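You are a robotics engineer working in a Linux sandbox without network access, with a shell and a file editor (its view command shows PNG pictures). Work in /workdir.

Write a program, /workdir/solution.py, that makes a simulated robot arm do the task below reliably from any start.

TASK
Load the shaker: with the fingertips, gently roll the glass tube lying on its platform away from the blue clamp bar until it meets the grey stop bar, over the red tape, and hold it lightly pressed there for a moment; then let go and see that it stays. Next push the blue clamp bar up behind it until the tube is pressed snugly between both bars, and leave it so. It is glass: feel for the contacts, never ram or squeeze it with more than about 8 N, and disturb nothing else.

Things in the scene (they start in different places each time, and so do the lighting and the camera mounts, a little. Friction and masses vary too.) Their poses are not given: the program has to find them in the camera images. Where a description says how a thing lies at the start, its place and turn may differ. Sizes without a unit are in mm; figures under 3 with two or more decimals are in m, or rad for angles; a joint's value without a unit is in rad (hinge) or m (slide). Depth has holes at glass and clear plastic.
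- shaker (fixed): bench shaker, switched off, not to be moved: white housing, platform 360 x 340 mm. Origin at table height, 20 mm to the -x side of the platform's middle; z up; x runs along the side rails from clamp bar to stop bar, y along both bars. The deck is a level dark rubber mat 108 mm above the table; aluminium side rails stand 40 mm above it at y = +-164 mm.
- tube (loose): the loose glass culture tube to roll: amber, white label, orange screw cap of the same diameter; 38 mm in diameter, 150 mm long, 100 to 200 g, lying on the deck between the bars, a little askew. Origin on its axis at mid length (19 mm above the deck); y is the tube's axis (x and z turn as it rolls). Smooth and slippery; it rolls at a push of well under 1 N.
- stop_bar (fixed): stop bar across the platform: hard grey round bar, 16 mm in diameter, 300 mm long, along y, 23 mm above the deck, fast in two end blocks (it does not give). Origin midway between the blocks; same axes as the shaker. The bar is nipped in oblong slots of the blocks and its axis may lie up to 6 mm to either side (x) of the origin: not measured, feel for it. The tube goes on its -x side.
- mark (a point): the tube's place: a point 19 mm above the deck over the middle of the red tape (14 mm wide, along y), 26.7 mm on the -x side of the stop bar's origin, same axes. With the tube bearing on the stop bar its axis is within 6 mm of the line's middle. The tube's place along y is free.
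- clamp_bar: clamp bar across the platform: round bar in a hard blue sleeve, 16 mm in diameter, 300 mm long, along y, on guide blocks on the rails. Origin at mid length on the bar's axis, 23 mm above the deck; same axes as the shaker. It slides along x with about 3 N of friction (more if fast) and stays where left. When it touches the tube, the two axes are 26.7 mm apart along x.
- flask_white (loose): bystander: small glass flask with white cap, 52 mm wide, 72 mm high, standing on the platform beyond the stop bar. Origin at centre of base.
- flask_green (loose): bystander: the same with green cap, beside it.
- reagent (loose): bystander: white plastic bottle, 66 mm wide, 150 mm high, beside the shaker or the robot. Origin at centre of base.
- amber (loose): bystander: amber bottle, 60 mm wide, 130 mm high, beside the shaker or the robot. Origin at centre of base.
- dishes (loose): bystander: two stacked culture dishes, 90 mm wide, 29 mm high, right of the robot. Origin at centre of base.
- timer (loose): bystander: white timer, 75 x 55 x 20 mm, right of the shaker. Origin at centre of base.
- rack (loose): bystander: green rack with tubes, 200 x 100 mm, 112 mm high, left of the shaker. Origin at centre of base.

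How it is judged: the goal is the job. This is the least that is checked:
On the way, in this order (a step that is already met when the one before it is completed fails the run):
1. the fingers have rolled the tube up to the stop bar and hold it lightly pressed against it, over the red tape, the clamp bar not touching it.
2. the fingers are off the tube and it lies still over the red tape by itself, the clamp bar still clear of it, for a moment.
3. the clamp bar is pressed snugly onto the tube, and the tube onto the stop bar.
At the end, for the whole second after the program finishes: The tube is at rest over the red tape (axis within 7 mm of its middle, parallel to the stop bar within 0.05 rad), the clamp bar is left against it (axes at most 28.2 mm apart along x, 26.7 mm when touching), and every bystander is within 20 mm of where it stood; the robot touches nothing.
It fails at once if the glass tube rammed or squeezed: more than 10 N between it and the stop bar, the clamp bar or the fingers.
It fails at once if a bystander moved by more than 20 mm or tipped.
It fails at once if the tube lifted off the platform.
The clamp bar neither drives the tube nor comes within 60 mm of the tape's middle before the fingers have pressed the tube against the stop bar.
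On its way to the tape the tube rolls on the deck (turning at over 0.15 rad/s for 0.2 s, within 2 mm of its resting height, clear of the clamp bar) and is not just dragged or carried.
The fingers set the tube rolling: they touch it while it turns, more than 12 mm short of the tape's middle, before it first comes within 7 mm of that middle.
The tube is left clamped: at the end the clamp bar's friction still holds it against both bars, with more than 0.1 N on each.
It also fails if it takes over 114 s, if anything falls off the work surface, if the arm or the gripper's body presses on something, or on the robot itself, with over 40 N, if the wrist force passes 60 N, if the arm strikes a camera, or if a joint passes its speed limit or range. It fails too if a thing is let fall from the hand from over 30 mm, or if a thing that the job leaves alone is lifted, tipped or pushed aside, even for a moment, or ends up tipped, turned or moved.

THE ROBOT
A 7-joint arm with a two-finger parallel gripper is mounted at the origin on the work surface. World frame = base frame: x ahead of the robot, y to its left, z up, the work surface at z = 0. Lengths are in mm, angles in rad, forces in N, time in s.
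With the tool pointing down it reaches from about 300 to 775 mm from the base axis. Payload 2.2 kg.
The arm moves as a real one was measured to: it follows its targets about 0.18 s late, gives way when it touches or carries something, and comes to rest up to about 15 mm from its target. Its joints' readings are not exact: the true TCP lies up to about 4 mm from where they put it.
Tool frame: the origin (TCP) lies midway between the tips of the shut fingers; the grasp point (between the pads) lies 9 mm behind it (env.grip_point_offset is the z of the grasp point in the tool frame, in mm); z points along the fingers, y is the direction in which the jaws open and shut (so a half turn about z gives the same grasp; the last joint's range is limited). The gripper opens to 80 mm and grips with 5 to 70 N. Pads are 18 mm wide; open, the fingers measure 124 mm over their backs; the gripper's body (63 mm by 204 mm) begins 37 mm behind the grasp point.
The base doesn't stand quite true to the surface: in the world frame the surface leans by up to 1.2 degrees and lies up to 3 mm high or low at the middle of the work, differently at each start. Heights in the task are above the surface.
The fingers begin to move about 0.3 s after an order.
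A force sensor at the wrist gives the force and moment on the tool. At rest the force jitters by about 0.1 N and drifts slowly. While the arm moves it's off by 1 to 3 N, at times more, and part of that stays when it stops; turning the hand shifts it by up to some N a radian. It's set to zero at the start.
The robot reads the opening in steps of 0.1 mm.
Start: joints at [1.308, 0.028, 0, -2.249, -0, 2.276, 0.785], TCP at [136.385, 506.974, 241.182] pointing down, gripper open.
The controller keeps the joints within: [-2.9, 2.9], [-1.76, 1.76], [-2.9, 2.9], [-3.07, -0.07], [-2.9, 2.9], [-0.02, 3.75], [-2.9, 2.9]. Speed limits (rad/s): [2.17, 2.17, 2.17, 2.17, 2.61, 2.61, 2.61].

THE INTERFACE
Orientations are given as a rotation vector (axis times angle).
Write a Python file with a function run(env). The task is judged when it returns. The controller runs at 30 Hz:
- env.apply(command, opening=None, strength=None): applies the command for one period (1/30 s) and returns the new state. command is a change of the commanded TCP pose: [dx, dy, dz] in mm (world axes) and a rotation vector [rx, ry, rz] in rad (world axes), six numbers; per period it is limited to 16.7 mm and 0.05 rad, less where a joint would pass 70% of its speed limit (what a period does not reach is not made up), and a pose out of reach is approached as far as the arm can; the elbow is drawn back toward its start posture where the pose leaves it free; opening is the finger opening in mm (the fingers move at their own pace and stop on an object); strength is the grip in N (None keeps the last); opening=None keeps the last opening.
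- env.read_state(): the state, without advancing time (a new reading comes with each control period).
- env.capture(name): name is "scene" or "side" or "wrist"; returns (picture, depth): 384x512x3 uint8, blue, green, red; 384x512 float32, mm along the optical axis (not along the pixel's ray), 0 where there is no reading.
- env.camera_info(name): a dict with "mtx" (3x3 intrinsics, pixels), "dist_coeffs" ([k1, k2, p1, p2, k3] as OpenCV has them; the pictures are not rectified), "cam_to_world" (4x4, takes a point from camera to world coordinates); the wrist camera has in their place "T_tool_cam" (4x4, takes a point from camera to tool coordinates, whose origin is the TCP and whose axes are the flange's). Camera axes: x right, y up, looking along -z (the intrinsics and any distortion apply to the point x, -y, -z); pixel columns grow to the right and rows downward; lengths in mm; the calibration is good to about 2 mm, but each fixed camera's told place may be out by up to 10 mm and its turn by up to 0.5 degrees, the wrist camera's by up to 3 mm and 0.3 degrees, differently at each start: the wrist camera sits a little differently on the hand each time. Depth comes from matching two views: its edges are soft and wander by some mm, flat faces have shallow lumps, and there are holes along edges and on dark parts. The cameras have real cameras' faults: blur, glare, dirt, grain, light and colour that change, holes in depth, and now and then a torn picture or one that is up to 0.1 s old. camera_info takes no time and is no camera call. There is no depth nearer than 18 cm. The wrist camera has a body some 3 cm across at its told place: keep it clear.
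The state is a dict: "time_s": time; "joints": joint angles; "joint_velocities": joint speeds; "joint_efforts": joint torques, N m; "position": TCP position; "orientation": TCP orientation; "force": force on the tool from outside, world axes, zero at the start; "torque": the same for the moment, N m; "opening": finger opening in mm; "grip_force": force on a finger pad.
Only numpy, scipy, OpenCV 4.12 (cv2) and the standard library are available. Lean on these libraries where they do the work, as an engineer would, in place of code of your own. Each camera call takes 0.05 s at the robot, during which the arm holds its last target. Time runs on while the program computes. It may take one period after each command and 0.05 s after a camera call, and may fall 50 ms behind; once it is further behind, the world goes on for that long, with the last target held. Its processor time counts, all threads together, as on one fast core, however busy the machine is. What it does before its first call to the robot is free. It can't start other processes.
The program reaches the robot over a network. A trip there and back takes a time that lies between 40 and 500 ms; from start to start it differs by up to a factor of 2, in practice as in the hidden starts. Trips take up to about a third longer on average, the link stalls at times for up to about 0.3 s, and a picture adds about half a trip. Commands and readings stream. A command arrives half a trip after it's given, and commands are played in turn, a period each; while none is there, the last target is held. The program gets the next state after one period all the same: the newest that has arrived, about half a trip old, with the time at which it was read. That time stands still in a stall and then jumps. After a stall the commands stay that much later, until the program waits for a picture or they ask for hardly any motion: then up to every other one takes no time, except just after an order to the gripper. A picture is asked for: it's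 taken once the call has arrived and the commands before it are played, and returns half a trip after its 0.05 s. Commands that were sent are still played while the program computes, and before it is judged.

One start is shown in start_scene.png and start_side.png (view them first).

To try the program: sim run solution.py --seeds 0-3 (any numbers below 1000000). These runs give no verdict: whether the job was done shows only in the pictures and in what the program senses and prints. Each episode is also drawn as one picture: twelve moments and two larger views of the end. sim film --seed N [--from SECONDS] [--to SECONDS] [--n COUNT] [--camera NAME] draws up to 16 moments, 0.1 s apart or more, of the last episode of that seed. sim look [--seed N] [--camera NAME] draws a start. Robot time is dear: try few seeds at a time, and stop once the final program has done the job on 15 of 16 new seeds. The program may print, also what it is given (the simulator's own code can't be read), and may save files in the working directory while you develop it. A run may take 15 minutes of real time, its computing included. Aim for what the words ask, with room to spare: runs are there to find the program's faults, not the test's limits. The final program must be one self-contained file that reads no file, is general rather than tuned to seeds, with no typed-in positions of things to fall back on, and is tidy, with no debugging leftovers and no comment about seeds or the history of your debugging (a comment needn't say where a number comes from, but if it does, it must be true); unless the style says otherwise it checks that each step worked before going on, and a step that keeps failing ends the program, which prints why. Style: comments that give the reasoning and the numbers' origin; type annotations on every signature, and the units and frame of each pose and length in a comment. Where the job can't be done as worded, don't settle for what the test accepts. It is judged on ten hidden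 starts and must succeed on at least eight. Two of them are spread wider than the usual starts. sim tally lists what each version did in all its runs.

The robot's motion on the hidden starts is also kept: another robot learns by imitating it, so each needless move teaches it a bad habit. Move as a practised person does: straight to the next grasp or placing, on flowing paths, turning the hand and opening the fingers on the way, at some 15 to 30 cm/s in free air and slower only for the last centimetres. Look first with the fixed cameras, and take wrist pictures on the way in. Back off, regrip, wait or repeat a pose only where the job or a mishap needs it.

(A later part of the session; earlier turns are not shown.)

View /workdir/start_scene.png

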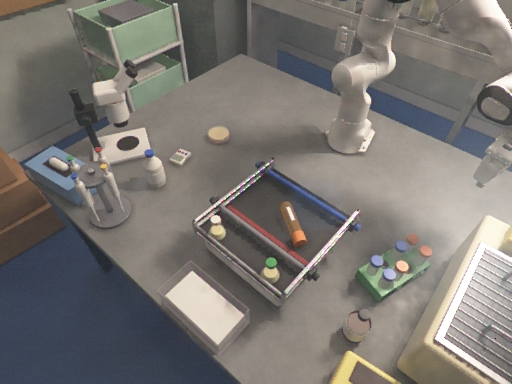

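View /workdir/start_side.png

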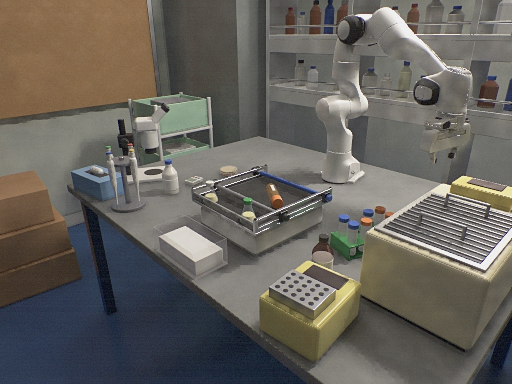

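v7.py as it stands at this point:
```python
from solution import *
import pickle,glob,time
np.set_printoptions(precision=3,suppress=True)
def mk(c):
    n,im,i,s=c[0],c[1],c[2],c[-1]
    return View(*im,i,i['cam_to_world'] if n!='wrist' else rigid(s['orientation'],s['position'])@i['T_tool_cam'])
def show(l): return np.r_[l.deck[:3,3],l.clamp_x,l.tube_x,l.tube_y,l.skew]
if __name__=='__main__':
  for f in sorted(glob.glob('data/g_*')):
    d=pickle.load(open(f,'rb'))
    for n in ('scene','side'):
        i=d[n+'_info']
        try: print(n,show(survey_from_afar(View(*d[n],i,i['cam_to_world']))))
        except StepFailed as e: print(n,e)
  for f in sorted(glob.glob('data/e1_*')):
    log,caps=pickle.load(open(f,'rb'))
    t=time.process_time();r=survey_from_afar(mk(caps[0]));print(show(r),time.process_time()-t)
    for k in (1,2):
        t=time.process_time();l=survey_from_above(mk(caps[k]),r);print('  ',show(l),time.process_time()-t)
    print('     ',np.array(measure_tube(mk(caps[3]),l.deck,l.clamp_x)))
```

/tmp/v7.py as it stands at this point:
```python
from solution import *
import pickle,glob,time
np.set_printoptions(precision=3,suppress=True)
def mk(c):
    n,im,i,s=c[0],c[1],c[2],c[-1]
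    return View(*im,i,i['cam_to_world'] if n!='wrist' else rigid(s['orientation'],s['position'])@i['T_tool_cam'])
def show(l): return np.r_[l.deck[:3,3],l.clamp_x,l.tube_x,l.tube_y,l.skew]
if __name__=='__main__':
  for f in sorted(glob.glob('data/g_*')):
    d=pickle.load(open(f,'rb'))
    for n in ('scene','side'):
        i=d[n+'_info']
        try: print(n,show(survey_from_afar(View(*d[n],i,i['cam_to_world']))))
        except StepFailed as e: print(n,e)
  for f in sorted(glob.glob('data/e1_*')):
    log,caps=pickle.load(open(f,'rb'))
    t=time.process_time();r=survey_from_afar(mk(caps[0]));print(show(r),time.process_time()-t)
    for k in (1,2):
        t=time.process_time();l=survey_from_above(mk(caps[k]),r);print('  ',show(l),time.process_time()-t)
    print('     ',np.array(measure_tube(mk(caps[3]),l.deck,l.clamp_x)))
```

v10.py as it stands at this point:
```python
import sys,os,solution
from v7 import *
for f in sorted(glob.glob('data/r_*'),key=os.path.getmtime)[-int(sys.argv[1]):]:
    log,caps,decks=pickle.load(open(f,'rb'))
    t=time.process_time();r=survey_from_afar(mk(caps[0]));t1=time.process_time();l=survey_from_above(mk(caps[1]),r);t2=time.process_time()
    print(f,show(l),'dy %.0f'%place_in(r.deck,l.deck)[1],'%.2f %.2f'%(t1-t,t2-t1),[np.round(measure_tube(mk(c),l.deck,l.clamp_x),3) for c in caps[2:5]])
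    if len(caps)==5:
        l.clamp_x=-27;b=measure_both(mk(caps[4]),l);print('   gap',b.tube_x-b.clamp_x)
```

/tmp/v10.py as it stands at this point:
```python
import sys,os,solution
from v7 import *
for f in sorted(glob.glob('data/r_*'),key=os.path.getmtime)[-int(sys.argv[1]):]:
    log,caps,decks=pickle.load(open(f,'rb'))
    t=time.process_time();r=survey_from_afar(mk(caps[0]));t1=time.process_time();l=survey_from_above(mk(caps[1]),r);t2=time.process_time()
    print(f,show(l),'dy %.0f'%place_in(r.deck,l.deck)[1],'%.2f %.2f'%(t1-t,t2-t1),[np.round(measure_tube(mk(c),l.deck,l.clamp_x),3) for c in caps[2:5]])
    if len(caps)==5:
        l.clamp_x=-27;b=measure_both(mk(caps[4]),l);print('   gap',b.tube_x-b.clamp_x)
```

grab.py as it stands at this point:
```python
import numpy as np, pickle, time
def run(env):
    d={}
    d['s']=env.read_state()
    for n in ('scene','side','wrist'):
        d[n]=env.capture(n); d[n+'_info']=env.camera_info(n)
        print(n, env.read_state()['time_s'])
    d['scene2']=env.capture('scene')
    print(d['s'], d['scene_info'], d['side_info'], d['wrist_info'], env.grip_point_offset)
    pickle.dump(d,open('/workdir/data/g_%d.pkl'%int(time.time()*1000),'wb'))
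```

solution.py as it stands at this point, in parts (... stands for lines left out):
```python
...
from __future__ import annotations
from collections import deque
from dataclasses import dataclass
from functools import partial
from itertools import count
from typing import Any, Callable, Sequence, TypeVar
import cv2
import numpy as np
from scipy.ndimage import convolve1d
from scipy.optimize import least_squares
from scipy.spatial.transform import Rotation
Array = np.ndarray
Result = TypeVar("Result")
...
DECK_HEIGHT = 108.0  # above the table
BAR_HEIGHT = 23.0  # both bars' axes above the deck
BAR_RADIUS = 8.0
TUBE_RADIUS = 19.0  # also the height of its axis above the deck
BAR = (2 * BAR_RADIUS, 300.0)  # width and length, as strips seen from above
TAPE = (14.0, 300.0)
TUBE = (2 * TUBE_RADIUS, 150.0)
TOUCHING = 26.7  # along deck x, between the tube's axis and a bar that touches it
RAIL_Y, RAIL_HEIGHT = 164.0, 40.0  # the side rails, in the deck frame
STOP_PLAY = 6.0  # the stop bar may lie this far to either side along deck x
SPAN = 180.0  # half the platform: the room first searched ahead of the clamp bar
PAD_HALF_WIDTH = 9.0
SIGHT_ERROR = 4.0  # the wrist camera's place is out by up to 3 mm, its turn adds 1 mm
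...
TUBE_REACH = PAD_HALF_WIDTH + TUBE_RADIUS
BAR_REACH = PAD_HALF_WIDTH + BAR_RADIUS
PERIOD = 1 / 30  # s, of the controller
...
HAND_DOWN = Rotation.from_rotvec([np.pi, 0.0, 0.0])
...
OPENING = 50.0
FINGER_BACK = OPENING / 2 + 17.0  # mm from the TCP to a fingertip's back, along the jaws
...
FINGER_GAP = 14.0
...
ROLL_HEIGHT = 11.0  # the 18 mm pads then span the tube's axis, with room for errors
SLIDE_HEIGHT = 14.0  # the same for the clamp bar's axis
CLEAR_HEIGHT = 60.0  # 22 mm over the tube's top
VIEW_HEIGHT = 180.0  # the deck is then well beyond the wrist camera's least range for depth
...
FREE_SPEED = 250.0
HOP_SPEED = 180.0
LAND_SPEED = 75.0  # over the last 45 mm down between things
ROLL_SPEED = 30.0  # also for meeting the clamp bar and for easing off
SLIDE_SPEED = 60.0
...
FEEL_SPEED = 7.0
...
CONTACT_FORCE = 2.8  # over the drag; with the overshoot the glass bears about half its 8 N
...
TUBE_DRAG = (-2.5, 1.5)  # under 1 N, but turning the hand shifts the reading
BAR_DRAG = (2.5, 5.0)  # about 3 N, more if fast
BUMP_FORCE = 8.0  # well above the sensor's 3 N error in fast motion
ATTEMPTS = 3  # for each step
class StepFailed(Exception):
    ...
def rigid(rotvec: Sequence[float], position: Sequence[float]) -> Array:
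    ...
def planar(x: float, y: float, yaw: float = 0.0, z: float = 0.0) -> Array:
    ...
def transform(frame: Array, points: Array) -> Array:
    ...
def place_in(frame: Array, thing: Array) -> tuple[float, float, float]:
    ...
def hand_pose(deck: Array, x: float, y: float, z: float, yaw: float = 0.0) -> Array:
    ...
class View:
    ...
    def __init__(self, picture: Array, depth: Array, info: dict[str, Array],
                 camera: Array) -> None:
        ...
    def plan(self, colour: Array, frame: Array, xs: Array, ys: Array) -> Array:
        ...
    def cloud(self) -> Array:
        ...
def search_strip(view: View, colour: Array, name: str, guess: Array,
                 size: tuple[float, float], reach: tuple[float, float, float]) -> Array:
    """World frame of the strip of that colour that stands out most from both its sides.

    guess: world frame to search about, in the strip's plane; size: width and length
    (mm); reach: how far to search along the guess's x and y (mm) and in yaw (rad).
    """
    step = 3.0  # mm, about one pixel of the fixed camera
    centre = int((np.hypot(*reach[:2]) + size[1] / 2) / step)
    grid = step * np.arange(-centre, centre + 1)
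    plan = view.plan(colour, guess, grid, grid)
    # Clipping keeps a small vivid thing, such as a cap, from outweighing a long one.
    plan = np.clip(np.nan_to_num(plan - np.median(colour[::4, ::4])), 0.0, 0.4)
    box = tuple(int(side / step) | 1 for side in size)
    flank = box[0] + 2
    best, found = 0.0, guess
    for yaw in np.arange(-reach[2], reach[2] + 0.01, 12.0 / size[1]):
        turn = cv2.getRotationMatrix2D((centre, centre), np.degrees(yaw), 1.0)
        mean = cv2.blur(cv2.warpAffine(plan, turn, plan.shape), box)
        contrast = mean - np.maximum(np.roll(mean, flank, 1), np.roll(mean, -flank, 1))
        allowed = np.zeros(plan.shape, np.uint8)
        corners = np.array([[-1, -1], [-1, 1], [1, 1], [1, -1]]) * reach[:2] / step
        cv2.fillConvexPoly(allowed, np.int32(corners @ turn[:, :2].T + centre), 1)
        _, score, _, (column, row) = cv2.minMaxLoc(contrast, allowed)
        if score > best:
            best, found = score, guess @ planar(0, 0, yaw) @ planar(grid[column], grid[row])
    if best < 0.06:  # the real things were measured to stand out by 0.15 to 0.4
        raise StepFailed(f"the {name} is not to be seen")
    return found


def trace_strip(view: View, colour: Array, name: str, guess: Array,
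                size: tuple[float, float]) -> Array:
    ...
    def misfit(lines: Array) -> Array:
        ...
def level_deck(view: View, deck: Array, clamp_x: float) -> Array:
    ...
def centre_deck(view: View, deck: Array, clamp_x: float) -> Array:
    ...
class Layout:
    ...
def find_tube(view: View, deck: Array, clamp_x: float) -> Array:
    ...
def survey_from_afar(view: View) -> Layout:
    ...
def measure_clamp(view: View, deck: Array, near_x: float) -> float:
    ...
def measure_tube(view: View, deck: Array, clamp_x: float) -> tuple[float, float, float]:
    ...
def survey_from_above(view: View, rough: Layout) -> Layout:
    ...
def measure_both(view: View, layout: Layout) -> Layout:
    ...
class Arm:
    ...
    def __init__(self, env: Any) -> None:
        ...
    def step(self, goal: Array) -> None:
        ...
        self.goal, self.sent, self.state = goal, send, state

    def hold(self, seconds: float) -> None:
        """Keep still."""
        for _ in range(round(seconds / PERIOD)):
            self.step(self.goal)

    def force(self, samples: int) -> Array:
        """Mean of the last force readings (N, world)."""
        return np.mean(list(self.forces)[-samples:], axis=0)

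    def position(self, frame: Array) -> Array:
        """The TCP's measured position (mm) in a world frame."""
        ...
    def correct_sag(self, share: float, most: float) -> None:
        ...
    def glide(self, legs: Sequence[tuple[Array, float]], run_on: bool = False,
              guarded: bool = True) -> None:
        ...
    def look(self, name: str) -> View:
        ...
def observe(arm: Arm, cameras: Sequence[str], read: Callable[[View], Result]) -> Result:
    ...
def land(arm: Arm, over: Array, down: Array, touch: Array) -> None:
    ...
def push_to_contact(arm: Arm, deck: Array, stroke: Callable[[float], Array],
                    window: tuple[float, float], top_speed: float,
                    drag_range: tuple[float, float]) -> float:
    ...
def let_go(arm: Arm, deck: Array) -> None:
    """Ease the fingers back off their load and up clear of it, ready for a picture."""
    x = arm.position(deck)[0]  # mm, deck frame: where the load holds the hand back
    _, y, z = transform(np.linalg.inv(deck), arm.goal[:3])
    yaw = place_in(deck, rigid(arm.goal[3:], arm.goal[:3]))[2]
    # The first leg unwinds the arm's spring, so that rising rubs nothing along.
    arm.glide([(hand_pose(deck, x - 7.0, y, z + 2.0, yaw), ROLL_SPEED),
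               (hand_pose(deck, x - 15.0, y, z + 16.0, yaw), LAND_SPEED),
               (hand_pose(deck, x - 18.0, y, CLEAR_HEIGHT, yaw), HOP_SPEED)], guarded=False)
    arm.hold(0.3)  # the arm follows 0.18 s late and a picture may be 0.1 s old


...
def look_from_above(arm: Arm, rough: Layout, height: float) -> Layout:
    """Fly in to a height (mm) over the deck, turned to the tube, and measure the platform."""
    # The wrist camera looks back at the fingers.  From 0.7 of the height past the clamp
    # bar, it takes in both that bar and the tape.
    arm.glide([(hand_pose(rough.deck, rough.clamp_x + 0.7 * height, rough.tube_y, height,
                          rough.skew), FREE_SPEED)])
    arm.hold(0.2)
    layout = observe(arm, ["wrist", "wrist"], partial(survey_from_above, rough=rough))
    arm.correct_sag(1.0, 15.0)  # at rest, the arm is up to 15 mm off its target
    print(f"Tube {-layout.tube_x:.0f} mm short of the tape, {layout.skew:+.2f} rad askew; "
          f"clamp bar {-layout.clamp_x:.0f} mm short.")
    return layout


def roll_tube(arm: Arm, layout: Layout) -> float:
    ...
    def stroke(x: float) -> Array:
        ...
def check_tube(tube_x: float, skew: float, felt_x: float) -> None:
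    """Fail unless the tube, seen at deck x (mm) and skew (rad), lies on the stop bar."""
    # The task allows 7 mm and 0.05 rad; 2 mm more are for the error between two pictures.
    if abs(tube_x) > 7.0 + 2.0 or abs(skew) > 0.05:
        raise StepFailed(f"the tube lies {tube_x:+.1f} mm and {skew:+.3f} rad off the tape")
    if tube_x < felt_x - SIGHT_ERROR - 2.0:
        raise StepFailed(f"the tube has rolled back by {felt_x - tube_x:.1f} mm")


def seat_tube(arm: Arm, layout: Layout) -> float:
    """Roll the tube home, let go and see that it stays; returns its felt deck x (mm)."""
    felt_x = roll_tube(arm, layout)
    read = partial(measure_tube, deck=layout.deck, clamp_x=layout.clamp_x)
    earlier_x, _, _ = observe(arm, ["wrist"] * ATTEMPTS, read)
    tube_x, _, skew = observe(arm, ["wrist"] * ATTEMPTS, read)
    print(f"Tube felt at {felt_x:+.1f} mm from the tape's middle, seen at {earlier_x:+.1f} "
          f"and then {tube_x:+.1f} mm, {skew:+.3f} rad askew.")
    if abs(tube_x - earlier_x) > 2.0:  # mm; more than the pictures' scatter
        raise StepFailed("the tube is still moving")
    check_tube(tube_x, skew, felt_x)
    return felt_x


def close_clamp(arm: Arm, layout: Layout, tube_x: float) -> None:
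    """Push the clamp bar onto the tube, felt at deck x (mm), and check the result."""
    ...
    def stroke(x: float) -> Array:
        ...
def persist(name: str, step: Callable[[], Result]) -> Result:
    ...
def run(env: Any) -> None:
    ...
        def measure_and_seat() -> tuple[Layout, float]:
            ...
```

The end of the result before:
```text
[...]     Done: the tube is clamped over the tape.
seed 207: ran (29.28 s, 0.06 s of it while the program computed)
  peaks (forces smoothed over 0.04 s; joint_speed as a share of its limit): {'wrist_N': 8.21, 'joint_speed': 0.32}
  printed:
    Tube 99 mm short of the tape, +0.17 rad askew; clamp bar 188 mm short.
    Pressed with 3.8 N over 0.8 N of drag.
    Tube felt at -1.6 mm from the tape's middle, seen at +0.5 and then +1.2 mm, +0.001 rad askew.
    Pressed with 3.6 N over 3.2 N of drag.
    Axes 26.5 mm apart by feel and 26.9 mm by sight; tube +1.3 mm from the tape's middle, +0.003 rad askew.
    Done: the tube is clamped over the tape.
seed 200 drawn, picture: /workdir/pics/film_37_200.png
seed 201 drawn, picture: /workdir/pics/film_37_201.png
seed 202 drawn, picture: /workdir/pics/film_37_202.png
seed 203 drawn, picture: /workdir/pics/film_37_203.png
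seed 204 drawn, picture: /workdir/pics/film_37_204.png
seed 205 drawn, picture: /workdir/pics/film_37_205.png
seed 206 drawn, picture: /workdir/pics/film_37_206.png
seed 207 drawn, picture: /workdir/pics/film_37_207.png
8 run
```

```bash
cd /workdir; sim run grab.py --seeds 203 | tail -1; cat > /tmp/v13.py <<'E'
import os
from v7 import *
d=pickle.load(open(sorted(glob.glob('data/g_*'))[-1],'rb'));i=d['scene_info'];v=View(*d['scene'],i,i['cam_to_world'])
try: print(show(survey_from_afar(v)))
except StepFailed as e: print(e)
c=lambda p:cv2.applyColorMap(np.clip(p*200+128,0,255).astype(np.uint8),cv2.COLORMAP_TURBO)
cv2.imwrite('a.png',np.hstack([d['scene'][0],c(v.amber-np.median(v.amber)),c(v.blue-np.median(v.blue))]))
print(np.median(v.amber),np.median(v.blue))
E
sed 's/^    if best < 0.06:.*/    print("      score",name,round(best,2),found[:3,3].round())\n    if best < 0.06:/' solution.py > /tmp/solution.py; python3 /tmp/v13.py
```

View /workdir/a.png

```text
1 run
      score clamp bar 0.23 [465.  62. 131.]
      score tube 0.06 [566.  40. 127.]
the tube is not to be seen
0.073458195 -0.1391933
```

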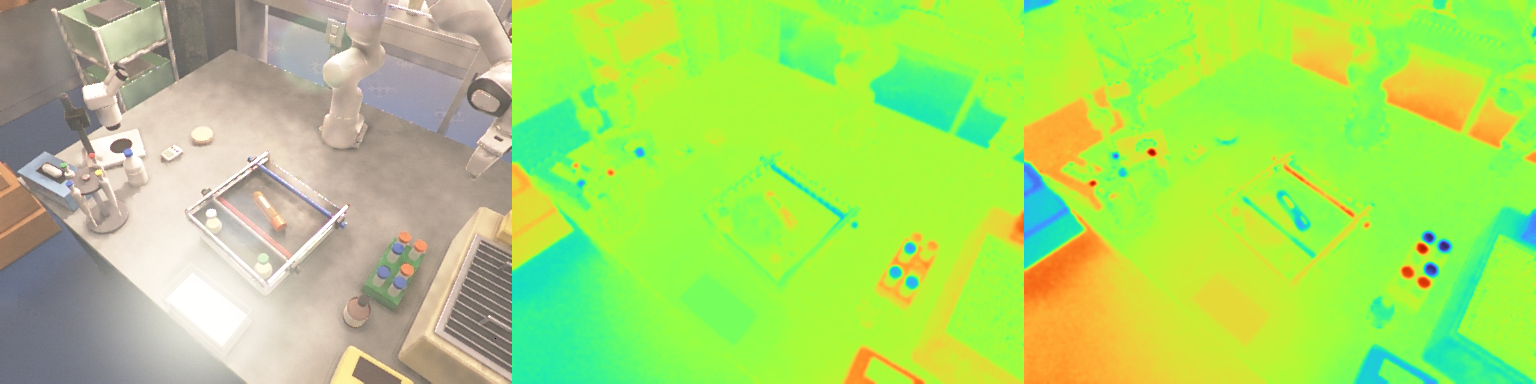

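```bash
cd /workdir; python3 - <<'E'
s=open('solution.py').read()
def rep(a,b):
    global s
    assert s.count(a)==1,a
    s=s.replace(a,b)
rep("np.median(colour[::4, ::4])), 0.0, 0.4)","np.median(colour[::4, ::4])), -0.15, 0.4)")
rep("    if best < 0.06:  # the real things were measured to stand out by 0.15 to 0.4\n","    if best < 0.04:  # real things stand out by 0.15 to 0.4, or half of that through glare\n")
open('solution.py','w').write(s)
E
cp /tmp/o /tmp/o_old
sed 's/^    if best < 0.04:.*/    print("      score",name,round(best,2))\n    if best < 0.04:/' solution.py > /tmp/solution.py; python3 /tmp/v13.py
mv $(ls data/g_* | tail -1) data/glare.pkl
python3 /tmp/v10.py 5 > /tmp/o; python3 /tmp/v7.py >> /tmp/o; grep -v '^      [sf]' /tmp/o; grep '^      [sf]' /tmp/o | sort | uniq | awk '{k=$1" "$2; $1="";$2=""; a[k]=a[k]" |"$0} END{for(k in a)print k,a[k]}'
```

```text
      score clamp bar 0.26
      score tube 0.06
[ 643.831   40.07   108.372 -180.     -76.856   -9.394   -0.24 ]
0.073458195 -0.1391933
data/r_10831_3785.pkl [ 620.9    160.759  110.056 -166.291  -79.583  -24.306   -0.436] dy 2 0.08 0.04 [array([ -6.346, -48.   ,   0.003]), array([ -5.707, -48.   ,   0.003]), array([ -6.411, -51.   ,   0.009])]
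   gap 26.44971618567172
data/r_11015_4269.pkl [ 628.27    97.423  108.683 -191.86   -82.74    20.913   -0.297] dy 10 0.10 0.05 [array([2.608, 0.   , 0.002]), array([3.047, 0.   , 0.003]), array([3.18 , 0.   , 0.007])]
   gap 26.650170308259362
data/r_10945_3856.pkl [ 621.547  156.448  107.105 -193.671 -102.042    5.237    0.19 ] dy -6 0.09 0.04 [array([-0.209, 18.   , -0.007]), array([ 0.405, 18.   , -0.01 ]), array([-0.152, 18.   , -0.01 ])]
   gap 26.44944266875109
data/r_10891_4008.pkl [ 616.518 -136.596  107.242 -188.168 -109.374  -52.389    0.114] dy -17 0.09 0.04 [array([ -4.291, -42.   ,   0.004]), array([ -3.773, -42.   ,   0.003]), array([ -4.45 , -42.   ,  -0.001])]
   gap 25.672168692743412
data/r_10861_4033.pkl [ 648.044  135.034  110.139 -190.102  -94.774  -36.421    0.142] dy 0 0.10 0.04 [array([-94.451, -39.408,   0.141]), array([-94.45 , -39.408,   0.142]), array([-94.857, -36.434,   0.141])]
scene [ 635.      39.     106.335 -180.     -89.438   10.802   -0.64 ]
side [ 626.      30.     116.643 -180.     -79.303   29.438   -0.64 ]
scene [ 593.132 -159.686  110.133 -180.     -91.483   18.916    0.4  ]
side there is too little depth on the deck
scene [ 611.58  -118.288   99.922 -180.    -106.857  -52.515    0.08 ]
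side [ 642.153 -117.144   94.496 -180.    -122.382  -62.963    0.16 ]
scene [ 615.037  160.958   99.372 -180.     -93.44     2.484    0.16 ]
side [ 607.755  119.995  112.098 -180.     -77.685   34.093    0.08 ]
scene [ 598.497   93.291  118.224 -180.     -63.959   30.69    -0.24 ]
side [ 610.218   75.61   105.75  -180.     -68.262   46.524   -0.32 ]
scene [ 627.061  158.352  113.437 -180.     -90.329  -20.122   -0.48 ]
side [ 632.258  153.834  108.309 -180.     -80.412   11.92    -0.48 ]
[ 611.58  -118.288   99.922 -180.    -106.857  -52.515    0.08 ] 0.09068055799999986
   [ 615.968 -137.697  106.758 -188.127 -109.726  -49.41     0.114] 0.04493651899999973
   [ 615.807 -137.817  106.782 -188.204 -109.555  -51.115    0.113] 0.04139114999999993
      [-109.474  -46.377    0.122]
[ 635.      39.     106.335 -180.     -89.438   10.802   -0.64 ] 0.0964995980000003
   [ 637.023   42.622  111.046 -184.17   -88.785    8.764   -0.678] 0.03211872699999985
   [ 637.006   42.24   111.033 -184.141  -88.944    8.893   -0.678] 0.03388317599999979
      [-90.897  10.347  -0.674]
[ 593.132 -159.686  110.133 -180.     -91.483   18.916    0.4  ] 0.08679821199999971
   [ 616.884 -161.538  110.923 -190.426 -103.159    6.848    0.329] 0.03783068800000011
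   [ 616.445 -163.25   110.885 -190.37  -103.597    9.854    0.33 ] 0.037941961000000024
      [-101.236    7.476    0.33 ]
[ 615.037  160.958   99.372 -180.     -93.44     2.484    0.16 ] 0.075356105
   [ 621.87   154.497  106.697 -193.7   -102.117    5.228    0.188] 0.03576697800000028
   [ 622.045  153.312  106.79  -193.749 -101.934    5.261    0.193] 0.037250677999999926
      [-100.879    2.392    0.198]
score clamp  |  bar 0.15 |  bar 0.19 |  bar 0.2 |  bar 0.22 |  bar 0.23 |  bar 0.24 |  bar 0.25 |  bar 0.26 |  bar 0.28 |  bar 0.3 |  bar 0.31 |  bar 0.32 |  bar 0.33 |  bar 0.34 |  bar 0.37
score tube  |  0.16 |  0.18 |  0.19 |  0.2 |  0.21 |  0.22 |  0.23 |  0.24 |  0.25 |  0.26 |  0.27 |  0.28 |  0.29 |  0.31 |  0.32
score red  |  tape 0.3 |  tape 0.31 |  tape 0.32 |  tape 0.33 |  tape 0.34 |  tape 0.38
```

```bash
cd /workdir; sed -i 's/# real things stand out by 0.15 to 0.4, or half of that through glare/# real things were measured at 0.15 to 0.4, and at 0.06 through glare/' solution.py; awk 'length>100' solution.py; sim run solution.py --seeds 300-307 | cut -c1-200 | grep -v -e printed -e drawn | sed 's/(forces smoothed.*limit)//'
```

```text
seed 300: ran (29.61 s)
  peaks : {'wrist_N': 7.84, 'joint_speed': 0.29}
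    Tube 99 mm short of the tape, +0.73 rad askew; clamp bar 197 mm short.
    Pressed with 3.4 N over 0.5 N of drag.
    Tube felt at -1.4 mm from the tape's middle, seen at -3.1 and then -2.7 mm, +0.002 rad askew.
    Pressed with 3.4 N over 3.0 N of drag.
    Axes 26.4 mm apart by feel and 26.6 mm by sight; tube -2.9 mm from the tape's middle, +0.006 rad askew.
    Done: the tube is clamped over the tape.
seed 301: ran (41.49 s, 0.06 s of it while the program computed)
  peaks : {'wrist_N': 8.47, 'joint_speed': 0.39}
    Tube 94 mm short of the tape, +0.99 rad askew; clamp bar 199 mm short.
    Pressed with 4.0 N over -0.0 N of drag.
    Tube felt at -6.0 mm from the tape's middle, seen at -8.0 and then -5.7 mm, +0.000 rad askew.
    Could not seat the tube: the tube is still moving.
    Tube 7 mm short of the tape, +0.01 rad askew; clamp bar 199 mm short.
    Pressed with 4.1 N over 0.4 N of drag.
    Tube felt at -5.1 mm from the tape's middle, seen at -9.0 and then -7.1 mm, +0.007 rad askew.
    Pressed with 4.1 N over 3.2 N of drag.
    Axes 26.5 mm apart by feel and 26.2 mm by sight; tube -6.8 mm from the tape's middle, +0.006 rad askew.
    Done: the tube is clamped over the tape.
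seed 302: ran (29.85 s, 0.05 s of it while the program computed)
  peaks : {'wrist_N': 8.25, 'joint_speed': 0.29}
    Tube 91 mm short of the tape, -0.10 rad askew; clamp bar 171 mm short.
    Pressed with 3.4 N over -0.0 N of drag.
    Tube felt at +5.2 mm from the tape's middle, seen at +2.8 and then +3.5 mm, +0.000 rad askew.
    Pressed with 4.0 N over 3.3 N of drag.
    Axes 26.0 mm apart by feel and 26.2 mm by sight; tube +3.0 mm from the tape's middle, +0.002 rad askew.
    Done: the tube is clamped over the tape.
seed 303: ran (27.02 s, 0.05 s of it while the program computed)
  peaks : {'wrist_N': 7.81, 'joint_speed': 0.29}
    Tube 50 mm short of the tape, +0.08 rad askew; clamp bar 202 mm short.
    Pressed with 3.9 N over 0.6 N of drag.
    Tube felt at -7.3 mm from the tape's middle, seen at -6.0 and then -5.5 mm, +0.001 rad askew.
    Pressed with 3.6 N over 3.3 N of drag.
    Axes 26.4 mm apart by feel and 26.5 mm by sight; tube -5.5 mm from the tape's middle, +0.001 rad askew.
    Done: the tube is clamped over the tape.
seed 304: ran (26.48 s)
  peaks : {'wrist_N': 7.52, 'joint_speed': 0.3}
    Tube 66 mm short of the tape, +0.39 rad askew; clamp bar 189 mm short.
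    Pressed with 3.4 N over 0.6 N of drag.
    Tube felt at -5.3 mm from the tape's middle, seen at -2.9 and then -2.3 mm, +0.000 rad askew.
    Pressed with 3.4 N over 3.2 N of drag.
    Axes 26.7 mm apart by feel and 26.9 mm by sight; tube -2.4 mm from the tape's middle, -0.003 rad askew.
    Done: the tube is clamped over the tape.
seed 305: ran (26.91 s, 0.06 s of it while the program computed)
  peaks : {'wrist_N': 7.7, 'joint_speed': 0.32}
    Tube 59 mm short of the tape, -0.33 rad askew; clamp bar 171 mm short.
    Pressed with 3.7 N over 0.7 N of drag.
    Tube felt at -6.5 mm from the tape's middle, seen at -6.2 and then -5.8 mm, +0.003 rad askew.
    Pressed with 3.9 N over 3.2 N of drag.
    Axes 26.1 mm apart by feel and 25.8 mm by sight; tube -6.0 mm from the tape's middle, +0.005 rad askew.
    Done: the tube is clamped over the tape.
seed 306: ran (28.66 s, 0.06 s of it while the program computed)
  peaks : {'wrist_N': 8.03, 'joint_speed': 0.3}
    Tube 105 mm short of the tape, +0.23 rad askew; clamp bar 202 mm short.
    Pressed with 3.8 N over 0.0 N of drag.
    Tube felt at -6.7 mm from the tape's middle, seen at -8.3 and then -7.6 mm, +0.002 rad askew.
    Pressed with 3.9 N over 3.0 N of drag.
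    Axes 26.6 mm apart by feel and 26.0 mm by sight; tube -8.2 mm from the tape's middle, -0.001 rad askew.
    Done: the tube is clamped over the tape.
seed 307: ran (28.61 s, 0.06 s of it while the program computed)
  peaks : {'wrist_N': 8.14, 'joint_speed': 0.3}
    Tube 95 mm short of the tape, +0.47 rad askew; clamp bar 191 mm short.
    Pressed with 3.8 N over 0.3 N of drag.
    Tube felt at -7.4 mm from the tape's middle, seen at -6.6 and then -5.8 mm, +0.005 rad askew.
    Pressed with 4.1 N over 3.0 N of drag.
    Axes 26.4 mm apart by feel and 26.4 mm by sight; tube -5.9 mm from the tape's middle, -0.002 rad askew.
    Done: the tube is clamped over the tape.
8 run
```

```bash
cd /workdir; cat > v14.py <<'E'
import pickle,glob,os,numpy as np
np.set_printoptions(precision=2,suppress=True,linewidth=200)
for f in sorted(glob.glob('data/r_*'),key=os.path.getmtime)[-5:-1]:
    log,caps,_=pickle.load(open(f,'rb'));t=np.array([s['time_s'] for p,s in log]);P=np.array([s['position'] for p,s in log]);Q=np.array([abs(s['joint_velocities']).max() for p,s in log])
    for c in caps[1:3]:
        i=np.searchsorted(t,c[3]['time_s']-1e-6)
        print(f,'left',np.linalg.norm(P[i-9:i]-c[3]['position'],axis=1),'qd',Q[i-5:i],'dt',(c[3]['time_s']-t[i-1]).round(2),abs(c[3]['joint_velocities']).max().round(3))
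E
python3 v14.py
```

```text
data/r_10831_3785.pkl left [72.86 66.78 56.72 48.81 41.13 33.82 27.02 20.88 15.54] qd [0.45 0.44 0.42 0.39 0.35] dt 0.51 0.041
data/r_10831_3785.pkl left [35.99 33.4  28.58 24.41 20.15 15.97 13.03  9.52  6.09] qd [0.29 0.28 0.26 0.24 0.19] dt 0.53 0.001
data/r_11015_4269.pkl left [44.82 37.3  30.21 23.71 17.94 13.03  9.07  6.15  4.38] qd [0.36 0.32 0.27 0.23 0.18] dt 0.33 0.069
data/r_11015_4269.pkl left [19.3  16.14 12.19  8.01  6.05  4.03  3.53  3.54  3.56] qd [0.19 0.14 0.11 0.07 0.04] dt 0.35 0.001
data/r_10945_3856.pkl left [62.34 54.31 46.45 38.86 31.68 25.06 19.14 14.04  9.89] qd [0.44 0.41 0.38 0.33 0.29] dt 0.47 0.042
data/r_10945_3856.pkl left [28.69 24.5  20.19 15.97 12.06  8.65  5.98  4.26  3.58] qd [0.24 0.22 0.18 0.15 0.11] dt 0.46 0.001
data/r_10891_4008.pkl left [51.72 44.   36.61 29.69 24.89 19.12 13.14  9.48  7.42] qd [0.49 0.45 0.37 0.31 0.27] dt 0.41 0.074
data/r_10891_4008.pkl left [27.66 23.4  19.09 13.95 10.29  7.25  5.06  4.07  3.57] qd [0.24 0.21 0.17 0.14 0.11] dt 0.4 0.002
```

```bash
cd /workdir; python3 - <<'E'
s=open('solution.py').read()
def rep(a,b):
    global s
    assert s.count(a)==1,a
    s=s.replace(a,b)
rep('''    def force(self, samples''','''    def settle(self) -> None:
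        """Keep still until the readings show the hand all but stopped, for a true picture."""
        # A picture is taken a round trip after the last reading, by when 20 mm/s have
        # died away.  A fixed wait would not do: the link's delay varies.
        for _ in range(round(1.5 / PERIOD)):
            before = self.state
            self.step(self.goal)
            moved = np.linalg.norm(self.state["position"] - before["position"])
            if moved < 20.0 * (self.state["time_s"] - before["time_s"]):
                return

    def force(self, samples''')
rep("    arm.hold(0.3)  # the arm follows 0.18 s late and a picture may be 0.1 s old\n","    arm.settle()\n")
rep("    arm.hold(0.2)\n","    arm.settle()\n")
rep('''    # The task allows 7 mm and 0.05 rad; 2 mm more are for the error between two pictures.
    if abs(tube_x) > 7.0 + 2.0 or''','''    # The task allows 7 mm and 0.05 rad; the tape's place comes from another picture.
    if abs(tube_x) > 7.0 + SIGHT_ERROR or''')
i=s.index("    earlier_x, _, _ = observe");j=s.index("    check_tube(tube_x, skew, felt_x)\n    return")
s=s[:i]+'''    tube_x, _, skew = observe(arm, ["wrist"] * ATTEMPTS, read)
    for _ in range(ATTEMPTS):
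        earlier_x = tube_x
        tube_x, _, skew = observe(arm, ["wrist"] * ATTEMPTS, read)
        if abs(tube_x - earlier_x) < 1.5:  # mm; twice what a tube at rest was seen to shift
            break
    else:
        raise StepFailed("the tube does not come to rest")
    print(f"Tube felt at {felt_x:+.1f} mm from the tape's middle, seen at {earlier_x:+.1f} "
          f"and then {tube_x:+.1f} mm, {skew:+.3f} rad askew.")
'''+s[j:]
rep("# mm; twice what a tube at rest was seen to shift","# mm; more than the pictures' scatter")
open('solution.py','w').write(s)
E
awk 'length>100' solution.py; sim run solution.py --seeds 400-407 | cut -c1-200 | grep -v -e printed  | sed 's/(forces smoothed.*limit)//'
```

```text
seed 400: ran (30.05 s, 0.05 s of it while the program computed)
  peaks : {'wrist_N': 8.16, 'joint_speed': 0.32}
    Tube 81 mm short of the tape, +0.68 rad askew; clamp bar 182 mm short.
    Pressed with 3.5 N over 0.2 N of drag.
    Tube felt at +1.5 mm from the tape's middle, seen at +0.8 and then +0.8 mm, +0.005 rad askew.
    Pressed with 3.9 N over 2.9 N of drag.
    Axes 26.6 mm apart by feel and 26.1 mm by sight; tube +1.3 mm from the tape's middle, +0.011 rad askew.
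    Done: the tube is clamped over the tape.
seed 401: ran (30.84 s, 0.05 s of it while the program computed)
  peaks : {'wrist_N': 7.84, 'joint_speed': 0.3}
    Tube 119 mm short of the tape, -0.26 rad askew; clamp bar 207 mm short.
    Pressed with 3.6 N over 0.2 N of drag.
    Tube felt at -2.2 mm from the tape's middle, seen at -0.7 and then -0.6 mm, +0.009 rad askew.
    Pressed with 3.8 N over 2.9 N of drag.
    Axes 26.2 mm apart by feel and 27.0 mm by sight; tube +0.2 mm from the tape's middle, +0.006 rad askew.
    Done: the tube is clamped over the tape.
seed 402: ran (29.17 s, 0.05 s of it while the program computed)
  peaks : {'wrist_N': 8.04, 'joint_speed': 0.3}
    Tube 72 mm short of the tape, -0.18 rad askew; clamp bar 199 mm short.
    Pressed with 3.8 N over 0.5 N of drag.
    Tube felt at -3.3 mm from the tape's middle, seen at -3.5 and then -3.5 mm, +0.001 rad askew.
    Pressed with 3.8 N over 3.3 N of drag.
    Axes 26.1 mm apart by feel and 26.5 mm by sight; tube -3.3 mm from the tape's middle, +0.005 rad askew.
    Done: the tube is clamped over the tape.
seed 403: ran (28.68 s, 0.05 s of it while the program computed)
  peaks : {'wrist_N': 8.73, 'joint_speed': 0.31}
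    Tube 73 mm short of the tape, -0.47 rad askew; clamp bar 197 mm short.
    Pressed with 3.9 N over 0.4 N of drag.
    Tube felt at -7.1 mm from the tape's middle, seen at -5.7 and then -5.7 mm, +0.005 rad askew.
    Pressed with 4.6 N over 3.3 N of drag.
    Axes 26.1 mm apart by feel and 26.7 mm by sight; tube -5.4 mm from the tape's middle, +0.001 rad askew.
    Done: the tube is clamped over the tape.
seed 404: ran (29.35 s, 0.05 s of it while the program computed)
  peaks : {'wrist_N': 7.89, 'joint_speed': 0.29}
    Tube 104 mm short of the tape, -0.52 rad askew; clamp bar 195 mm short.
    Pressed with 3.7 N over 0.3 N of drag.
    Tube felt at -6.6 mm from the tape's middle, seen at -4.9 and then -4.6 mm, +0.003 rad askew.
    Pressed with 3.6 N over 3.2 N of drag.
    Axes 26.3 mm apart by feel and 26.5 mm by sight; tube -4.5 mm from the tape's middle, -0.011 rad askew.
    Done: the tube is clamped over the tape.
seed 405: ran (30.78 s, 0.05 s of it while the program computed)
  peaks : {'wrist_N': 8.34, 'joint_speed': 0.27}
    Tube 90 mm short of the tape, -0.77 rad askew; clamp bar 201 mm short.
    Pressed with 3.8 N over 0.3 N of drag.
    Tube felt at -2.9 mm from the tape's middle, seen at -2.6 and then -2.5 mm, +0.010 rad askew.
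    Pressed with 4.1 N over 2.9 N of drag.
    Axes 26.1 mm apart by feel and 26.3 mm by sight; tube -2.3 mm from the tape's middle, +0.006 rad askew.
    Done: the tube is clamped over the tape.
seed 406: ran (28.22 s, 0.06 s of it while the program computed)
  peaks : {'wrist_N': 7.58, 'joint_speed': 0.34}
    Tube 51 mm short of the tape, -0.19 rad askew; clamp bar 205 mm short.
    Pressed with 3.4 N over -0.2 N of drag.
    Tube felt at +1.1 mm from the tape's middle, seen at +1.6 and then +2.0 mm, -0.000 rad askew.
    Pressed with 3.4 N over 3.2 N of drag.
    Axes 26.6 mm apart by feel and 26.8 mm by sight; tube +2.3 mm from the tape's middle, +0.003 rad askew.
    Done: the tube is clamped over the tape.
seed 407: ran (27.29 s, 0.05 s of it while the program computed)
  peaks : {'wrist_N': 7.84, 'joint_speed': 0.31}
    Tube 61 mm short of the tape, -0.12 rad askew; clamp bar 178 mm short.
    Pressed with 3.5 N over 0.4 N of drag.
    Tube felt at -7.0 mm from the tape's middle, seen at -4.7 and then -4.6 mm, +0.005 rad askew.
    Pressed with 3.6 N over 3.1 N of drag.
    Axes 26.3 mm apart by feel and 27.5 mm by sight; tube -3.8 mm from the tape's middle, +0.014 rad askew.
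    Done: the tube is clamped over the tape.
seed 400 drawn, picture: /workdir/pics/film_54_400.png
seed 401 drawn, picture: /workdir/pics/film_54_401.png
seed 402 drawn, picture: /workdir/pics/film_54_402.png
seed 403 drawn, picture: /workdir/pics/film_54_403.png
seed 404 drawn, picture: /workdir/pics/film_54_404.png
seed 405 drawn, picture: /workdir/pics/film_54_405.png
seed 406 drawn, picture: /workdir/pics/film_54_406.png
seed 407 drawn, picture: /workdir/pics/film_54_407.png
8 run
```

```bash
cd /workdir; sim run solution.py --seeds 408-415 | cut -c1-200 | grep -v -e printed -e drawn | sed 's/(forces smoothed.*limit)//'; python3 - <<'E'
import cv2,glob,numpy as np
fs=sorted(glob.glob('/workdir/pics/film_*_4[01][0-9].png'),key=lambda f:f[-7:])
a=[];b=[]
for f in fs:
    im=cv2.imread(f)
    a.append(np.hstack([cv2.resize(im[675:,:600],(300,225)),im[0:225,0:300][20:200,40:260].repeat(1,0)[:0].sum()*0+np.vstack([cv2.resize(im[40:190,50:270],(165,112)),cv2.resize(im[490:640,950:1170],(165,113))]).astype(np.uint8)]).astype(np.uint8))
cv2.imwrite('/workdir/a.png',np.vstack([np.hstack(a[i:i+4]) for i in range(0,16,4)]))
E
sim tally
```

View /workdir/a.png

```text
seed 408: ran (29.87 s, 0.05 s of it while the program computed)
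  peaks : {'wrist_N': 8.05, 'joint_speed': 0.3}
    Tube 72 mm short of the tape, -0.07 rad askew; clamp bar 191 mm short.
    Pressed with 3.6 N over 0.1 N of drag.
    Tube felt at +4.9 mm from the tape's middle, seen at +4.0 and then +4.0 mm, +0.001 rad askew.
    Pressed with 3.4 N over 3.3 N of drag.
    Axes 26.4 mm apart by feel and 26.7 mm by sight; tube +4.6 mm from the tape's middle, +0.003 rad askew.
    Done: the tube is clamped over the tape.
seed 409: ran (28.82 s, 0.06 s of it while the program computed)
  peaks : {'wrist_N': 8.02, 'joint_speed': 0.27}
    Tube 54 mm short of the tape, +0.05 rad askew; clamp bar 172 mm short.
    Pressed with 3.7 N over 0.1 N of drag.
    Tube felt at +3.0 mm from the tape's middle, seen at +0.1 and then +0.1 mm, +0.004 rad askew.
    Pressed with 3.9 N over 3.0 N of drag.
    Axes 26.6 mm apart by feel and 26.2 mm by sight; tube +0.6 mm from the tape's middle, +0.009 rad askew.
    Done: the tube is clamped over the tape.
seed 410: ran (30.01 s, 0.06 s of it while the program computed)
  peaks : {'wrist_N': 8.0, 'joint_speed': 0.3}
    Tube 78 mm short of the tape, -0.10 rad askew; clamp bar 183 mm short.
    Pressed with 3.8 N over 0.0 N of drag.
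    Tube felt at +3.6 mm from the tape's middle, seen at +1.5 and then +1.6 mm, +0.001 rad askew.
    Pressed with 3.8 N over 3.2 N of drag.
    Axes 26.1 mm apart by feel and 26.5 mm by sight; tube +2.1 mm from the tape's middle, +0.006 rad askew.
    Done: the tube is clamped over the tape.
seed 411: ran (28.42 s, 0.05 s of it while the program computed)
  peaks : {'wrist_N': 7.82, 'joint_speed': 0.29}
    Tube 60 mm short of the tape, -0.42 rad askew; clamp bar 206 mm short.
    Pressed with 3.6 N over 0.3 N of drag.
    Tube felt at +1.5 mm from the tape's middle, seen at +0.4 and then +0.7 mm, +0.002 rad askew.
    Pressed with 3.6 N over 3.0 N of drag.
    Axes 26.1 mm apart by feel and 26.4 mm by sight; tube +0.8 mm from the tape's middle, +0.007 rad askew.
    Done: the tube is clamped over the tape.
seed 412: ran (30.53 s, 0.05 s of it while the program computed)
  peaks : {'wrist_N': 7.72, 'joint_speed': 0.27}
    Tube 107 mm short of the tape, +0.49 rad askew; clamp bar 195 mm short.
    Pressed with 3.5 N over 0.2 N of drag.
    Tube felt at -0.3 mm from the tape's middle, seen at +1.3 and then +1.4 mm, +0.013 rad askew.
    Pressed with 3.5 N over 3.0 N of drag.
    Axes 26.9 mm apart by feel and 26.9 mm by sight; tube +1.7 mm from the tape's middle, +0.007 rad askew.
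    Done: the tube is clamped over the tape.
seed 413: ran (29.12 s)
  peaks : {'wrist_N': 8.28, 'joint_speed': 0.32}
    Tube 52 mm short of the tape, +0.12 rad askew; clamp bar 210 mm short.
    Pressed with 4.2 N over -0.0 N of drag.
    Tube felt at -3.0 mm from the tape's middle, seen at -2.1 and then -2.1 mm, +0.003 rad askew.
    Pressed with 3.9 N over 3.2 N of drag.
    Axes 26.8 mm apart by feel and 26.7 mm by sight; tube -1.5 mm from the tape's middle, +0.007 rad askew.
    Done: the tube is clamped over the tape.
seed 414: ran (31.77 s, 0.05 s of it while the program computed)
  peaks : {'wrist_N': 8.42, 'joint_speed': 0.32}
    Tube 95 mm short of the tape, -0.65 rad askew; clamp bar 193 mm short.
    Pressed with 4.7 N over 0.4 N of drag.
    Tube felt at +0.5 mm from the tape's middle, seen at +0.0 and then +0.1 mm, +0.002 rad askew.
    Pressed with 4.2 N over 2.9 N of drag.
    Axes 26.2 mm apart by feel and 26.9 mm by sight; tube +0.3 mm from the tape's middle, +0.003 rad askew.
    Done: the tube is clamped over the tape.
seed 415: ran (27.81 s, 0.05 s of it while the program computed)
  peaks : {'wrist_N': 7.61, 'joint_speed': 0.29}
    Tube 37 mm short of the tape, +0.00 rad askew; clamp bar 200 mm short.
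    Pressed with 3.5 N over 0.1 N of drag.
    Tube felt at +2.8 mm from the tape's middle, seen at +3.8 and then +4.1 mm, +0.011 rad askew.
    Pressed with 3.5 N over 3.0 N of drag.
    Axes 26.6 mm apart by feel and 26.9 mm by sight; tube +4.3 mm from the tape's middle, +0.011 rad askew.
    Done: the tube is clamped over the tape.
8 run
version 1, grab.py: 7 runs, on seeds 0-5,203; peak wrist force 0 N, highest fall 0 mm, largest shift of a thing to be left alone 0 mm
version 2, exp1.py: 4 runs, on seeds 0-3; peak wrist force 1 N, highest fall 0 mm, largest shift of a thing to be left alone 0 mm
version 3, dev.py: 6 runs, on seeds 0-5; peak wrist force 9 N, highest fall 0 mm, largest shift of a thing to be left alone 0 mm
version 4, dev.py: 5 runs, on seeds 1-2,4-5,105; peak wrist force 8 N, highest fall 0 mm, largest shift of a thing to be left alone 0 mm
version 5, solution.py: 8 runs, on seeds 100-107; peak wrist force 9 N, highest fall 0 mm, largest shift of a thing to be left alone 0 mm
version 6, solution.py: 8 runs, on seeds 200-207; peak wrist force 8 N, highest fall 0 mm, largest shift of a thing to be left alone 0 mm
version 7, solution.py: 8 runs, on seeds 300-307; peak wrist force 8 N, highest fall 0 mm, largest shift of a thing to be left alone 0 mm
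version 8, solution.py as it stands: 16 runs, on seeds 400-415; peak wrist force 9 N, highest fall 0 mm, largest shift of a thing to be left alone 0 mm
```

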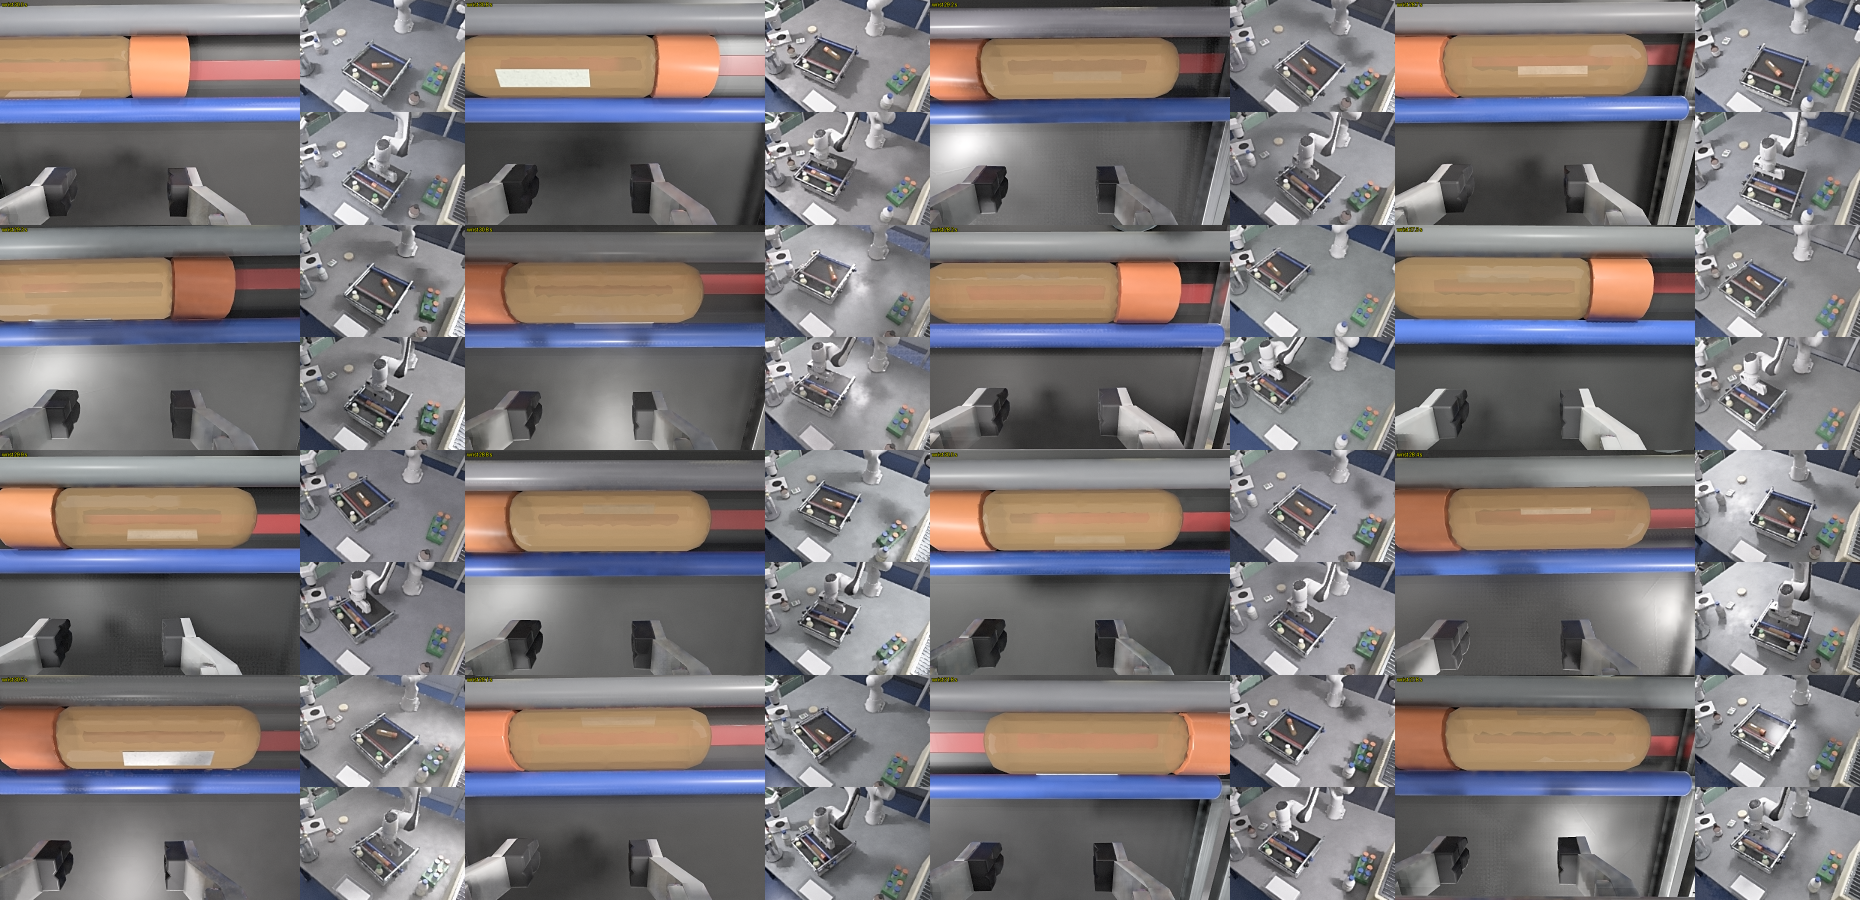

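```bash
cd /workdir; python3 - <<'E'
import ast
s=open('solution.py').read()
for n in ast.walk(ast.parse(s)):
    if isinstance(n,ast.Lambda): print('lambda',n.lineno)
    if isinstance(n,ast.FunctionDef) and (n.returns is None or any(a.annotation is None and a.arg!='self' for a in n.args.args)): print('unannotated',n.name)
print('seed' in s.lower(),'open(' in s,len(s.splitlines()))
E
rm -rf v[0-9]*.py per.py plot.py grab.py exp1.py dev.py a.png b.png c.png data __pycache__; ls
```

```text
False False 632
pics
solution.py
start_scene.png
start_side.png
```

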